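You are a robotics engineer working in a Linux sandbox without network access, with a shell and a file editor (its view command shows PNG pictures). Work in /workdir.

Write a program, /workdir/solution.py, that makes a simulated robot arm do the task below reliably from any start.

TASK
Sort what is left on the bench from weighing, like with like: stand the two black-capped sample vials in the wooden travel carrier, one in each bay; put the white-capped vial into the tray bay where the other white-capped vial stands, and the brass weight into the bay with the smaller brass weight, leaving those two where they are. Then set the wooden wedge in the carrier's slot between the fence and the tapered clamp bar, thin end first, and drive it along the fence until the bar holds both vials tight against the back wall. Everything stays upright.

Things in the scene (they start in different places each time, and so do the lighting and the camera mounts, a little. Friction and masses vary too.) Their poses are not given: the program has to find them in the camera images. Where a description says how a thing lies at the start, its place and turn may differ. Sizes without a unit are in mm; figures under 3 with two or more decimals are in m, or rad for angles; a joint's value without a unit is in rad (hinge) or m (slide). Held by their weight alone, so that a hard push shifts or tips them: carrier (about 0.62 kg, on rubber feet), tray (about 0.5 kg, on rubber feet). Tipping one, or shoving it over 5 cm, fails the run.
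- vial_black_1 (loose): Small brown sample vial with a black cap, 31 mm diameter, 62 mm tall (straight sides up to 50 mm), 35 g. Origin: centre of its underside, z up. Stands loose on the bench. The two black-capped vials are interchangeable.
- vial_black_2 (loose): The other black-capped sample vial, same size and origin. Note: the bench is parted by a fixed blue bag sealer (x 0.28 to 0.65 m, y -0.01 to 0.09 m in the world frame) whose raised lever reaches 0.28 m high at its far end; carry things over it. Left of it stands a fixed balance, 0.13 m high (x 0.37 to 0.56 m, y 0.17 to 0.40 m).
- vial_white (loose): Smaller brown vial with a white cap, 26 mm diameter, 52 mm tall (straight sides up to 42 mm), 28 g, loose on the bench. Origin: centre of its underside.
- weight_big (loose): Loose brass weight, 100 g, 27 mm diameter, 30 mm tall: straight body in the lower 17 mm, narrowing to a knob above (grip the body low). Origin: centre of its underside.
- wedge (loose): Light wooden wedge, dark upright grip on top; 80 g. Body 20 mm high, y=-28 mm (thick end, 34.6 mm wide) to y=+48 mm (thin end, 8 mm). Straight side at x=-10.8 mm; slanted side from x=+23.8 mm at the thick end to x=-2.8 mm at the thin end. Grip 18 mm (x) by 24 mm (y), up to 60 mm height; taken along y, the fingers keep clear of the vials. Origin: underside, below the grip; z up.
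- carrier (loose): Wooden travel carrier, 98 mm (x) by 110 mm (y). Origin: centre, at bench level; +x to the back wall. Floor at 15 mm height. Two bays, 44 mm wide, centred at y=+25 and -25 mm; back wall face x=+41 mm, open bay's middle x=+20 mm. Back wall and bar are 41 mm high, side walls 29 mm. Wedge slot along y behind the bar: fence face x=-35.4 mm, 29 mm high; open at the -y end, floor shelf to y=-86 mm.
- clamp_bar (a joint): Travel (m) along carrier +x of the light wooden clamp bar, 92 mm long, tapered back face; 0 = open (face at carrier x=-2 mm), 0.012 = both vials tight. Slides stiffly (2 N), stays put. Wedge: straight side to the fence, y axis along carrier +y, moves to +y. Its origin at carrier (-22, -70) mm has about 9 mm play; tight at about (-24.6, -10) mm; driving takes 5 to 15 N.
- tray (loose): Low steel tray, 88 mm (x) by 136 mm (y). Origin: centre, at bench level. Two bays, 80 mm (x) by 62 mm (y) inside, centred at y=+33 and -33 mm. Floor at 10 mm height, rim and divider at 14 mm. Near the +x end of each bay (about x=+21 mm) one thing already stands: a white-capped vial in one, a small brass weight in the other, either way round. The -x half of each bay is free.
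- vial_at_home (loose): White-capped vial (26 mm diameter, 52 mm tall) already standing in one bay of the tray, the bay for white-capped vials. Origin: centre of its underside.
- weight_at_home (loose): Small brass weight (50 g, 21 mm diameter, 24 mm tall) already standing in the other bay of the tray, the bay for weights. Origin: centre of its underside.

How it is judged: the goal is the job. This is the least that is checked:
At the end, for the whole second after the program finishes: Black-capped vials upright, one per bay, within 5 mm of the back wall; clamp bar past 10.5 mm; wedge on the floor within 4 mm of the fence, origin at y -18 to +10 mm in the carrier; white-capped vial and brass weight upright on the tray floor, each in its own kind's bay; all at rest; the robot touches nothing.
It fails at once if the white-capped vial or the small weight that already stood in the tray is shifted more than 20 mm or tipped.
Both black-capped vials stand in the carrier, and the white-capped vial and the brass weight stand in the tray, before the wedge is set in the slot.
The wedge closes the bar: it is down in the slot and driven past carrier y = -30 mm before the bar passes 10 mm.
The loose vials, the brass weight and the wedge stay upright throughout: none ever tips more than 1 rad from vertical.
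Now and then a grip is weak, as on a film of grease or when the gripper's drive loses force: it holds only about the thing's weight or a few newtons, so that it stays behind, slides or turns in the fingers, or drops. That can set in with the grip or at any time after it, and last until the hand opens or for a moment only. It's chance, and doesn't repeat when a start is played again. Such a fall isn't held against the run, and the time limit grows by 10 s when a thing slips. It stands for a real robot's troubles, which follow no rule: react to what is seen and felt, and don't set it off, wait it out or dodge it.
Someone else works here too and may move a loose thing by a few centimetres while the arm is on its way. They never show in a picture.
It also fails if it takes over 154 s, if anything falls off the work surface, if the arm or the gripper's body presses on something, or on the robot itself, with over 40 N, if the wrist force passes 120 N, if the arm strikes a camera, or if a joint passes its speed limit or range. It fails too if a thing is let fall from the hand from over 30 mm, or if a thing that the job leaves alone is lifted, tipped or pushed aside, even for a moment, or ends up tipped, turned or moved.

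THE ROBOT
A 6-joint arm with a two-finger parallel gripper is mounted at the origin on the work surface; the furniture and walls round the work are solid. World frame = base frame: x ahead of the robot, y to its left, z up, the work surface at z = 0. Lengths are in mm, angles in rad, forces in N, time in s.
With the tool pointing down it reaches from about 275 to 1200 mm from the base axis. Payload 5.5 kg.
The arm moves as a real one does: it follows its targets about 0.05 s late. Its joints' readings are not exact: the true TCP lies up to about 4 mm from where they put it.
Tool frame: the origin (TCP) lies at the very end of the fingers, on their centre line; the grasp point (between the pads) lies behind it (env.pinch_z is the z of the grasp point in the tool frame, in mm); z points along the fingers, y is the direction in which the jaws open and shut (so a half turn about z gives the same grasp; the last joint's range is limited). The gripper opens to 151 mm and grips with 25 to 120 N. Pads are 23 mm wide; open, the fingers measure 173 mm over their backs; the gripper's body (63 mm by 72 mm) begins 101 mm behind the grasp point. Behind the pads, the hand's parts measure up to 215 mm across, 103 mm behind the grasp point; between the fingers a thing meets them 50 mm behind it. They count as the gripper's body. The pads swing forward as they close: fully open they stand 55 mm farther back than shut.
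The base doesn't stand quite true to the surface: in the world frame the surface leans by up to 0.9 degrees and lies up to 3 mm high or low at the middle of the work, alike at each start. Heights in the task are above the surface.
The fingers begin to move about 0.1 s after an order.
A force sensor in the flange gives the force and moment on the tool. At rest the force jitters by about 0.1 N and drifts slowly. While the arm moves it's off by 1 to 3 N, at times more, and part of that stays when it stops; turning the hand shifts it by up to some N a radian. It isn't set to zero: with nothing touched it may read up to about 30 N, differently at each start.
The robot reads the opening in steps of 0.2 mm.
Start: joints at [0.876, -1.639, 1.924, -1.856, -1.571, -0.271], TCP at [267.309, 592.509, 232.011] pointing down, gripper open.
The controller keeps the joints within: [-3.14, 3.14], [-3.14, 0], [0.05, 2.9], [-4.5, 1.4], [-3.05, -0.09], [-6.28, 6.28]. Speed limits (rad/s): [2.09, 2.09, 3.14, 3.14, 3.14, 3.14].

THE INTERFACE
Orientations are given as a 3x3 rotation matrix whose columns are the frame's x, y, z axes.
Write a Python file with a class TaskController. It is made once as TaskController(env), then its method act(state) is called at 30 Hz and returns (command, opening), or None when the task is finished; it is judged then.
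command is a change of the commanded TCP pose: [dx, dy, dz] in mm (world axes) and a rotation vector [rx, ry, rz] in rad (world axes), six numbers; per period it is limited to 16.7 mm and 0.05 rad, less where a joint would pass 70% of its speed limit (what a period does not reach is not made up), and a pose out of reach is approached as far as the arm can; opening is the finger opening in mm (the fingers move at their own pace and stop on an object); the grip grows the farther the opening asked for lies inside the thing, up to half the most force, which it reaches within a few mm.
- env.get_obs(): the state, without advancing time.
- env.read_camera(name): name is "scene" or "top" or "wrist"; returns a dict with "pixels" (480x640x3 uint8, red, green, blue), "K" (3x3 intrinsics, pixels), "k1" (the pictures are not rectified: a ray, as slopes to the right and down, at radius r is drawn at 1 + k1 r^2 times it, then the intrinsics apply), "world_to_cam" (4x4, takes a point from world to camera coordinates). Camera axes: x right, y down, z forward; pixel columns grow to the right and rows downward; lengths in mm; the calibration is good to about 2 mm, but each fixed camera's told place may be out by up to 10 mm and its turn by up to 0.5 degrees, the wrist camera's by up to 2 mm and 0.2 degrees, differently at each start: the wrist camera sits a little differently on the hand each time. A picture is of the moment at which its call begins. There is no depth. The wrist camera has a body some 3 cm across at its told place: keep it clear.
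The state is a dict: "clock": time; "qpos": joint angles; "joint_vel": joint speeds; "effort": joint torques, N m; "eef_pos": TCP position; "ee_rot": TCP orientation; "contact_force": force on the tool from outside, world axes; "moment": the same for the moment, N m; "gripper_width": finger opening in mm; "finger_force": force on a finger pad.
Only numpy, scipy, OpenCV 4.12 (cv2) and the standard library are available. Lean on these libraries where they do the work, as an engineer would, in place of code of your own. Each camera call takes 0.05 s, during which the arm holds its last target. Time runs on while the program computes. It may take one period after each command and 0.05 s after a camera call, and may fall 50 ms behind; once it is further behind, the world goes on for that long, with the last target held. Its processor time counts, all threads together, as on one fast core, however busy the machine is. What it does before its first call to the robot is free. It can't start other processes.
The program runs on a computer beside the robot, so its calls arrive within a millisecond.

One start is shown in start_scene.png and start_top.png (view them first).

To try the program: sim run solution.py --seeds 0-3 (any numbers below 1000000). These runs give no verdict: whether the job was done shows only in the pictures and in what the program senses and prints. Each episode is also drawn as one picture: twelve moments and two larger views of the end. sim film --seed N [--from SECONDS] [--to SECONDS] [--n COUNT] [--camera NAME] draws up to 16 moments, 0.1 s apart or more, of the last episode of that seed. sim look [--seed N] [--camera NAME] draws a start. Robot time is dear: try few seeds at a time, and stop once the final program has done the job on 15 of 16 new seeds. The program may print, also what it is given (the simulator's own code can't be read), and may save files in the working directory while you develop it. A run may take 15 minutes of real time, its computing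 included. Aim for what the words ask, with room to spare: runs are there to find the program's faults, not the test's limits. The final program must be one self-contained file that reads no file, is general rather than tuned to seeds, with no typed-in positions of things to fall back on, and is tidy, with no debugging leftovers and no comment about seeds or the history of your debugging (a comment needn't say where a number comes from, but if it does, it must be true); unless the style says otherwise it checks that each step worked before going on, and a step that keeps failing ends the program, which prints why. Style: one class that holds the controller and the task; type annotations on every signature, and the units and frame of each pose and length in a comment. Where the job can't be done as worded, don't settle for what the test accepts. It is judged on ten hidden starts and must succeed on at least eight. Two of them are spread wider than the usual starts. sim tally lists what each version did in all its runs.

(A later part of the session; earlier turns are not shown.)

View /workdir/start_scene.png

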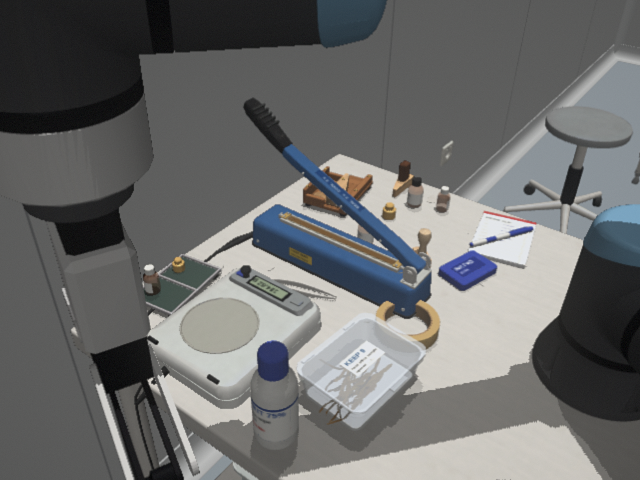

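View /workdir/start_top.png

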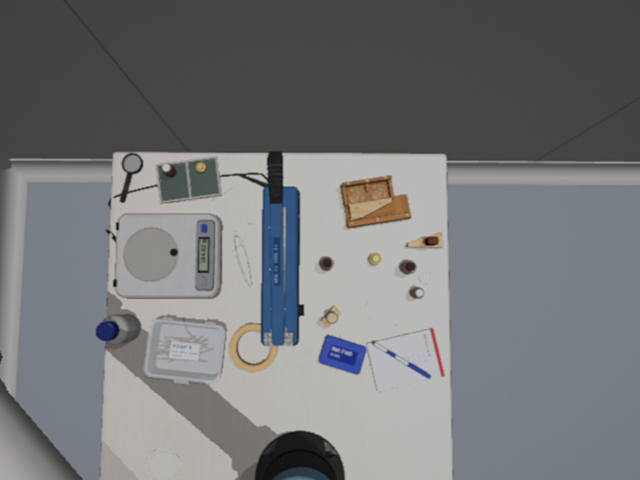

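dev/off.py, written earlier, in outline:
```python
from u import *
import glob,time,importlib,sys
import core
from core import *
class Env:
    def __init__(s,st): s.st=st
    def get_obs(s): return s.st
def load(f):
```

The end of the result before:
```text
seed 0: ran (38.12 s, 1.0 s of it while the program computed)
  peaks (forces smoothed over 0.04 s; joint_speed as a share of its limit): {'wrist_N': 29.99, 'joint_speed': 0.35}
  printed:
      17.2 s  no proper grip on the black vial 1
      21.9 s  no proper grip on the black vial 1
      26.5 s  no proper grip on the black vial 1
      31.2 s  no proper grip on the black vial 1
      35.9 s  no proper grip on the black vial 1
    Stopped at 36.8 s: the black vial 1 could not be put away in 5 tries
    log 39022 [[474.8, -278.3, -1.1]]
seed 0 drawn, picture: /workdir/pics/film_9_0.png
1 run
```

```bash
cd /workdir; cat > dev/rv.py <<'E'
from off import *
def L(tag): return pickle.load(open(f'/workdir/data/r_{tag}.pkl','rb'))
def ctl(l):
    c=TaskController(Env(l['shots'][0]['st'])); c.camera_shift=l['shift']; return c
def view(c,l,i):
    d=l['shots'][i]; c.state=d['st']; v=c._make_view(d,c._tool(),d['st']['gripper_width']); v['px']=d['pixels']; return v
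def ticks(l,a,b,step=1):
    for t in [t for t in l['ticks'] if a<=t[0]<=b][::step]:
        print(f'{t[0]:6.2f} p {t[1]:6.1f} {t[2]:6.1f} {t[3]:6.1f} d {t[4]-t[1]:5.1f} {t[5]-t[2]:5.1f} {t[6]-t[3]:5.1f} F {t[7]:5.1f} {t[8]:5.1f} {t[9]:5.1f} w {t[10]:5.1f} {t[11]:5.1f} y {t[12]:5.2f}',t[13].split('/',1)[-1])
def fits(l,a,b,names=None,n=8,size=230):
    c=ctl(l); ims=[]; V={}
    for i,nm,p0,p,m,held in l['fits']:
        t=l['shots'][i]['st']['clock']
        if a<=t<=b and (names is None or any(k in nm for k in names)):
            if i not in V: V[i]=view(c,l,i)
            im=overlay(c,nm,p,V[i],size); cv2.putText(im,f'{t:.1f} m{m:.2f} d{np.linalg.norm((p-p0)[:3,3]):.1f}',(2,size-6),0,.55,(0,0,255),2); ims.append(im)
    cv2.imwrite('m.png',tile(ims[:64],n))
if __name__=='__main__':
    l=L(sys.argv[1]); a,b=map(float,sys.argv[3:5])
    if sys.argv[2]=='t': ticks(l,a,b,int(sys.argv[5]) if len(sys.argv)>5 else 1)
    if sys.argv[2]=='f': fits(l,a,b,sys.argv[5].split(',') if len(sys.argv)>5 else None)
    if sys.argv[2]=='s':
        ims=[]
        for d in l['shots']:
            if a<=d['st']['clock']<=b: im=d['pixels'][...,::-1].copy(); cv2.putText(im,f"{d['st']['clock']:.1f}",(5,25),0,.8,(0,0,255),2); ims.append(im[:380])
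        cv2.imwrite('m.png',tile(ims[:15],3))
E
python3 dev/rv.py 39022 t 10.3 17.5 2; python3 dev/rv.py 39022 f 0 22
```

View /workdir/m.png

```text
 10.30 p  474.7 -278.2   79.8 d   0.1  -0.1   0.2 F  -0.5  -0.6  -0.0 w   0.0   0.0 y  0.00 _travel/_settle/_wait
 10.37 p  474.7 -278.2   79.9 d   0.0  -0.1   0.1 F  -0.8  -0.6   0.1 w  -0.0   0.0 y  0.00 _travel/_settle
 10.43 p  474.7 -278.3   80.0 d   0.0  -0.0   0.0 F  -0.6  -0.5  -0.1 w   0.0   0.0 y  0.00 _travel/_settle
 10.50 p  474.7 -278.2   79.9 d  -0.0  -0.0  -1.9 F  -0.1   0.2   0.8 w   0.0   0.0 y  0.00 _lower
 10.57 p  474.9 -278.4   78.6 d  -0.2   0.1  -5.2 F   0.0  -0.4   1.5 w   0.0   0.0 y  0.00 _lower
 10.63 p  475.0 -278.5   74.5 d  -0.3   0.2  -7.2 F   0.9  -1.1   1.2 w   0.0   0.0 y  0.00 _lower
 10.70 p  474.9 -278.4   68.5 d  -0.2   0.1  -7.1 F   0.8  -0.1   1.3 w   0.0   0.0 y  0.00 _lower
 10.77 p  474.8 -278.3   62.3 d  -0.0   0.0  -7.0 F  -0.8  -0.2   0.4 w   0.0   0.0 y  0.00 _lower
 10.83 p  474.8 -278.3   56.2 d  -0.0  -0.0  -6.9 F  -0.3  -0.1   0.0 w  -0.0   0.0 y  0.00 _lower
 10.90 p  474.7 -278.3   50.2 d  -0.0  -0.0  -6.9 F   0.8  -0.2  -0.3 w   0.0   0.0 y  0.00 _lower
 10.97 p  474.8 -278.3   44.2 d  -0.0  -0.0  -6.9 F   0.6   0.3  -0.1 w  -0.0   0.0 y  0.00 _lower
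 11.03 p  474.8 -278.2   38.2 d  -0.0  -0.0  -6.9 F   0.1  -0.4   0.2 w  -0.0   0.0 y  0.00 _lower
 11.10 p  474.8 -278.3   32.2 d  -0.0  -0.0  -6.9 F  -0.1  -1.0  -0.4 w   0.0   0.0 y  0.00 _lower
 11.17 p  474.7 -278.3   26.2 d  -0.0  -0.0  -6.6 F  -1.0   0.3  -0.5 w   0.0   0.0 y  0.00 _lower
 11.23 p  474.7 -278.2   20.4 d   0.0  -0.1  -4.3 F  -0.3   0.6  -0.8 w   0.0   0.0 y  0.00 _lower
 11.30 p  474.6 -278.0   16.4 d   0.2  -0.3  -2.1 F  -0.7  -0.2  -0.6 w   0.0   0.0 y  0.00 _lower
 11.37 p  474.6 -278.1   14.3 d   0.1  -0.2  -0.8 F  -0.5  -0.1  -0.7 w   0.0   0.0 y  0.00 _lower
 11.43 p  474.6 -278.2   13.5 d   0.1  -0.1  -1.0 F   0.1   0.3  -0.2 w   0.0   0.0 y  0.00 _lower
 11.50 p  474.7 -278.2   12.6 d   0.0  -0.0  -1.1 F  -0.2   0.2  -0.6 w   0.0   0.0 y  0.00 _lower
 11.57 p  474.7 -278.2   11.7 d  -0.0  -0.0  -1.2 F  -0.1   0.5  -0.1 w   0.0   0.0 y  0.00 _lower
 11.63 p  474.8 -278.2   10.7 d  -0.0  -0.0  -1.2 F  -0.3  -0.0   0.8 w  -0.0   0.0 y  0.00 _lower
 11.70 p  474.7 -278.2    9.7 d   0.0  -0.0  -1.2 F   0.1  -0.1   0.2 w   0.0   0.0 y  0.00 _lower
 11.77 p  474.8 -278.3    8.7 d  -0.0   0.0  -1.2 F   0.0  -0.3   0.1 w   0.0   0.0 y  0.00 _lower
 11.83 p  474.7 -278.3    7.7 d   0.0   0.0  -1.2 F   0.1  -0.0  -0.2 w   0.0   0.0 y  0.00 _lower
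 11.90 p  474.7 -278.2    6.7 d  -0.0  -0.0  -1.2 F   0.9  -0.1  -0.2 w  -0.0   0.0 y  0.00 _lower
 11.97 p  474.7 -278.3    5.7 d   0.0   0.0  -1.2 F   0.5   0.2  -0.3 w   0.0   0.0 y  0.00 _lower
 12.03 p  474.8 -278.3    4.7 d  -0.0  -0.0  -1.2 F   0.2  -0.5  -0.5 w   0.0   0.0 y  0.00 _lower
 12.10 p  474.8 -278.2    3.7 d  -0.0  -0.1  -1.2 F   0.1  -0.1  -0.1 w  -0.0   0.0 y  0.00 _lower
 12.17 p  474.8 -278.2    2.7 d  -0.0  -0.0  -1.2 F   0.0  -0.0  -0.4 w  -0.0   0.0 y  0.00 _lower
 12.23 p  474.7 -278.2    1.6 d   0.0  -0.0  -1.1 F  -0.0   0.3   0.2 w   0.0   0.0 y  0.00 _lower
 12.30 p  474.7 -278.3    0.7 d  -0.0  -0.0  -1.2 F  -0.5   0.6  -0.1 w  -0.0   0.0 y  0.00 _lower
 12.37 p  474.7 -278.2   -0.4 d   0.0  -0.1  -1.1 F  -0.2   0.6   0.4 w   0.0   0.0 y  0.00 _lower
 12.43 p  474.8 -278.3   -1.3 d  -0.1  -0.0   0.0 F  -9.0   6.4  26.2 w   0.0  13.3 y  0.00 _lower
 12.50 p  474.8 -278.4   -1.1 d  -0.0   0.1  -0.2 F  -3.0   3.2   6.5 w   0.0   2.9 y  0.00 _ease/_wait
 12.57 p  474.8 -278.3   -1.1 d  -0.0   0.1  -0.1 F  -1.8   1.9   4.9 w   0.0   2.5 y  0.00 _ease
 12.63 p  474.8 -278.3   -1.1 d  -0.0   0.0   0.3 F  -1.0   1.4   2.7 w   0.0   1.2 y  0.00 _rise/_line/_follow
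 12.70 p  474.7 -278.2   -0.8 d   0.0  -0.1   3.0 F   0.4   0.1  -1.0 w   0.0   0.0 y  0.00 _rise/_line/_follow
 12.77 p  474.5 -278.0    1.5 d   0.2  -0.3   9.0 F   0.1   0.5  -2.5 w   0.0   0.0 y  0.00 _rise/_line/_follow
 12.83 p  474.3 -277.8    8.6 d   0.5  -0.5  15.6 F  -0.7  -0.0  -2.7 w   0.0   0.0 y  0.00 _rise/_line/_follow
 12.90 p  474.3 -277.8   21.4 d   0.5  -0.5  19.2 F  -0.5   0.1  -2.8 w   0.0   0.0 y  0.00 _rise/_line/_follow
 12.97 p  474.5 -278.0   37.6 d   0.3  -0.3  19.0 F   0.6  -0.1   0.6 w   0.0   0.0 y  0.00 _rise/_line/_follow
 13.03 p  474.7 -278.2   54.2 d   0.0  -0.1  15.5 F   0.3  -0.2   1.0 w   0.0   0.0 y  0.00 _rise/_line/_follow
 13.10 p  475.0 -278.5   68.2 d  -0.3   0.2   9.0 F   0.2   1.2   1.1 w   0.0   0.0 y  0.00 _rise/_line/_follow
 13.17 p  475.2 -278.8   77.1 d  -0.5   0.5   2.7 F  -0.8   0.2   2.6 w   0.0   0.0 y  0.00 _rise/_line/_follow
 13.23 p  475.2 -278.8   80.3 d  -0.5   0.5  -0.3 F   0.1  -0.1   0.5 w   0.0   0.0 y  0.00 _rise/_line/_follow
 13.37 p  474.8 -278.3   80.2 d  -0.4   0.3   0.1 F  -0.5  -0.2  -0.7 w   0.0   0.0 y  0.00 _pick/_reach/_inspect/_travel/_follow
 13.43 p  474.5 -278.0   80.3 d  -1.5   1.3   1.0 F  -0.5  -0.2  -0.5 w   0.0   0.0 y  0.00 _pick/_reach/_inspect/_travel/_follow
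 13.50 p  473.2 -276.9   81.1 d  -3.7   3.2   2.2 F   0.6  -0.4  -0.7 w   8.9   0.0 y  0.00 _pick/_reach/_inspect/_travel/_follow
 13.57 p  470.0 -274.3   83.0 d  -7.1   6.2   3.8 F   1.2  -1.4  -1.1 w  19.6   0.0 y  0.00 _pick/_reach/_inspect/_travel/_follow
 13.63 p  464.0 -269.0   86.1 d -11.3   9.8   5.5 F   1.4  -2.1  -2.1 w  30.3   0.0 y  0.00 _pick/_reach/_inspect/_travel/_follow
 13.70 p  454.3 -260.7   90.7 d -15.3  13.3   6.5 F   1.9  -2.0  -1.2 w  41.0   0.0 y  0.00 _pick/_reach/_inspect/_travel/_follow
 13.77 p  441.2 -249.3   96.3 d -17.3  15.1   6.9 F   0.6  -1.2   0.9 w  51.5   0.0 y  0.00 _pick/_reach/_inspect/_travel/_follow
 13.83 p  426.1 -236.3  102.3 d -17.3  15.0   6.5 F  -1.0  -1.3   0.1 w  53.1   0.0 y  0.00 _pick/_reach/_inspect/_travel/_follow
 13.90 p  411.0 -223.1  108.0 d -15.1  13.1   5.4 F  -2.1  -0.2   0.3 w  53.1   0.0 y  0.00 _pick/_reach/_inspect/_travel/_follow
 13.97 p  397.7 -211.5  112.7 d -11.1   9.6   3.8 F  -2.5   1.5   1.9 w  53.1   0.0 y  0.00 _pick/_reach/_inspect/_travel/_follow
 14.03 p  387.7 -202.8  116.2 d  -6.9   5.8   2.3 F  -2.4   2.3   0.8 w  53.1   0.0 y  0.00 _pick/_reach/_inspect/_travel/_follow
 14.10 p  381.5 -197.5  118.5 d  -3.6   3.0   1.1 F  -1.5   1.5   1.3 w  53.1   0.0 y  0.00 _pick/_reach/_inspect/_travel/_follow
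 14.17 p  378.2 -194.7  119.7 d  -1.4   1.1   0.3 F  -0.7   1.0   0.8 w  53.1   0.0 y  0.00 _pick/_reach/_inspect/_travel/_follow
 14.23 p  376.9 -193.5  120.1 d  -0.2   0.1  -0.1 F  -0.8   0.3   0.1 w  53.1   0.0 y  0.00 _pick/_reach/_inspect/_travel/_follow
 14.30 p  376.8 -193.4  120.2 d  -0.0  -0.0  -0.2 F  -0.0   0.1  -0.1 w  53.1   0.0 y  0.00 _pick/_reach/_inspect/_travel/_settle/_wait
 14.37 p  376.7 -193.4  120.1 d  -0.0  -0.0  -0.1 F  -0.1  -0.1  -0.2 w  53.1   0.0 y  0.00 _pick/_reach/_inspect/_travel/_settle/_wait
 14.43 p  376.7 -193.4  120.0 d   0.0  -0.0  -0.0 F   0.1  -0.5  -0.5 w  53.1   0.0 y  0.00 _pick/_reach/_inspect/_travel/_settle
 14.50 p  376.7 -193.4  120.0 d   0.2  -0.0  -0.1 F  -0.0   0.2   0.1 w  53.1   0.0 y  0.00 _pick/_reach/_travel/_follow
 14.67 p  376.9 -193.4  119.9 d   1.3  -0.1  -0.6 F  -0.4   0.1   0.3 w  53.1   0.0 y  0.00 _pick/_reach/_travel/_follow
 14.73 p  378.0 -193.4  119.5 d   3.7  -0.1  -1.8 F  -1.3   0.1   0.6 w  53.1   0.0 y  0.00 _pick/_reach/_travel/_follow
 14.80 p  381.2 -193.5  118.1 d   7.5  -0.0  -3.6 F  -1.8   0.1   1.4 w  53.1   0.0 y  0.00 _pick/_reach/_travel/_follow
 14.87 p  387.6 -193.6  115.3 d  11.7   0.0  -6.1 F  -2.6  -0.2   0.3 w  53.1   0.0 y  0.00 _pick/_reach/_travel/_follow
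 14.93 p  397.7 -193.8  110.4 d  14.8   0.1  -8.3 F  -1.7   0.4   0.8 w  53.1   0.0 y  0.00 _pick/_reach/_travel/_follow
 15.00 p  410.5 -193.9  103.5 d  15.4   0.1  -9.2 F  -1.2  -0.1  -0.2 w  53.1   0.0 y  0.00 _pick/_reach/_travel/_follow
 15.07 p  424.0 -193.9   95.7 d  13.4   0.0  -8.8 F   0.2   0.9   0.9 w  53.1   0.0 y  0.00 _pick/_reach/_travel/_follow
 15.13 p  435.9 -193.9   88.1 d   9.5  -0.1  -6.9 F  -0.3   0.5  -0.7 w  53.1   0.0 y  0.00 _pick/_reach/_travel/_follow
 15.20 p  444.3 -193.8   81.8 d   5.4  -0.2  -4.2 F   1.8  -0.2  -0.6 w  53.1   0.0 y  0.00 _pick/_reach/_travel/_follow
 15.27 p  449.2 -193.8   77.8 d   2.3  -0.2  -2.1 F   0.9   0.4  -0.8 w  53.1   0.0 y  0.00 _pick/_reach/_travel/_follow
 15.33 p  451.3 -193.8   75.6 d   0.5  -0.2  -0.7 F   0.2   0.6  -0.7 w  53.1   0.0 y  0.00 _pick/_reach/_travel/_follow
 15.40 p  451.9 -193.8   74.9 d   0.0  -0.1   0.0 F  -0.3   0.2  -0.3 w  53.1   0.0 y  0.00 _pick/_reach/_travel/_follow
 15.47 p  451.9 -193.9   74.8 d  -0.0  -0.1   0.1 F  -0.6   0.2  -0.2 w  53.1   0.0 y  0.00 _pick/_reach/_travel/_settle/_wait
 15.53 p  451.9 -193.9   74.9 d   0.0  -0.1   0.1 F  -0.7   0.0  -0.1 w  53.1   0.0 y  0.00 _pick/_reach/_travel/_settle
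 15.60 p  451.9 -193.9   74.9 d   0.0  -0.1   0.0 F  -0.5  -0.2   0.0 w  53.1   0.0 y  0.00 _pick/_reach/_travel/_settle
 15.72 p  451.9 -194.0   74.9 d  -0.0  -0.1  -0.0 F   0.2   0.2  -0.0 w  53.1   0.0 y  0.00 _pick/_reach/_line/_follow
 15.78 p  451.9 -194.0   74.9 d  -0.1  -0.1  -0.0 F   0.2   0.3  -0.1 w  53.1   0.0 y  0.00 _pick/_reach/_line/_follow
 15.85 p  451.8 -194.1   74.9 d  -0.1  -0.2   0.0 F  -0.1   0.3   0.0 w  53.1   0.0 y  0.00 _pick/_reach/_line/_follow
 15.92 p  451.8 -194.2   74.9 d  -0.1  -0.2  -0.0 F  -0.1   0.4  -0.1 w  53.1   0.0 y  0.00 _pick/_reach/_line/_follow
 15.98 p  451.7 -194.3   74.9 d  -0.0  -0.1  -0.0 F   0.0   0.7  -0.1 w  53.1   0.0 y  0.00 _pick/_reach/_line/_follow
 16.05 p  451.7 -194.4   74.9 d  -0.0   0.0  -2.0 F  -0.3   0.6   0.7 w  53.1   0.0 y  0.00 _pick/_reach/_lower
 16.12 p  451.9 -194.5   73.5 d  -0.2   0.1  -5.3 F   0.2   0.6   1.8 w  53.1   0.0 y  0.00 _pick/_reach/_lower
 16.18 p  451.9 -194.6   69.3 d  -0.2   0.2  -7.1 F   0.7  -0.2   1.6 w  53.1   0.0 y  0.00 _pick/_reach/_lower
 16.25 p  451.9 -194.5   63.4 d  -0.2   0.1  -7.2 F   0.6  -0.4   0.8 w  53.1   0.0 y  0.00 _pick/_reach/_lower
 16.32 p  451.7 -194.4   57.2 d  -0.0  -0.0  -6.9 F   0.2   0.5   0.7 w  53.1   0.0 y  0.00 _pick/_reach/_lower
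 16.38 p  451.7 -194.4   51.1 d  -0.0  -0.0  -6.9 F  -0.0   0.0  -0.0 w  53.1   0.0 y  0.00 _pick/_reach/_lower
 16.45 p  451.7 -194.3   45.1 d   0.0  -0.0  -6.9 F   0.2  -0.1   0.5 w  53.1   0.0 y  0.00 _pick/_reach/_lower
 16.52 p  451.7 -194.4   39.2 d  -0.0  -0.0  -5.4 F   0.2   0.7   0.3 w  53.1   0.0 y  0.00 _pick/_reach/_lower
 16.58 p  451.6 -194.2   34.2 d   0.1  -0.2  -2.9 F   0.0   0.4  -0.9 w  53.1   0.0 y  0.00 _pick/_reach/_lower
 16.65 p  451.5 -194.2   31.5 d   0.2  -0.2  -1.1 F   0.2   0.8  -0.2 w  53.1   0.0 y  0.00 _pick/_reach/_lower
 16.72 p  451.5 -194.2   30.3 d   0.2  -0.2   0.1 F  -0.1   1.0  -0.4 w  53.1   0.0 y  0.00 _pick/_reach/_wait
 16.78 p  451.6 -194.3   30.2 d   0.1  -0.1   0.2 F   0.0   0.5   0.0 w  53.1   0.0 y  0.00 _pick/_close_on/_fingers/_wait
 16.90 p  451.7 -194.4   30.4 d   0.0  -0.0  -0.0 F   0.5   0.6   0.2 w  53.1   0.0 y  0.00 _pick/_close_on/_fingers/_wait
 16.97 p  451.7 -194.3   30.4 d  -0.0  -0.0  -0.0 F   0.2   0.2  -0.1 w  49.3   0.0 y  0.00 _pick/_close_on/_fingers/_wait
 17.03 p  451.7 -194.4   30.4 d   0.0  -0.0  -0.0 F   0.3   0.3   0.1 w  38.6   0.0 y  0.00 _pick/_close_on/_fingers
 17.10 p  451.8 -194.4   30.5 d  -0.1   0.0  -0.1 F  -3.5   4.1  25.6 w  28.7  34.8 y  0.00 _pick/_close_on/_fingers
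 17.17 p  452.3 -194.9   31.0 d  -0.6   0.5  -0.6 F   0.2   0.1   8.6 w  26.9  61.1 y  0.00 _pick/_close_on/_fingers
 17.28 p  452.3 -194.9   31.0 d  -0.6   0.5  -0.6 F   0.2   0.4   8.5 w  26.9  61.1 y  0.00 _pick/_let_go/_fingers/_wait
 17.35 p  452.3 -194.9   31.1 d  -0.6   0.5  -0.7 F   0.2   0.2   8.4 w  26.9  61.1 y  0.00 _pick/_let_go/_fingers/_wait
 17.42 p  451.9 -194.5   30.6 d  -0.2   0.1  -0.2 F  -0.0   0.1  -0.5 w  36.0   0.0 y  0.00 _pick/_let_go/_fingers
 17.48 p  451.7 -194.4   30.4 d   0.0  -0.0  -0.0 F   0.0  -0.4  -0.3 w  41.0   0.0 y  0.00 _pick/_let_go/_fingers
```

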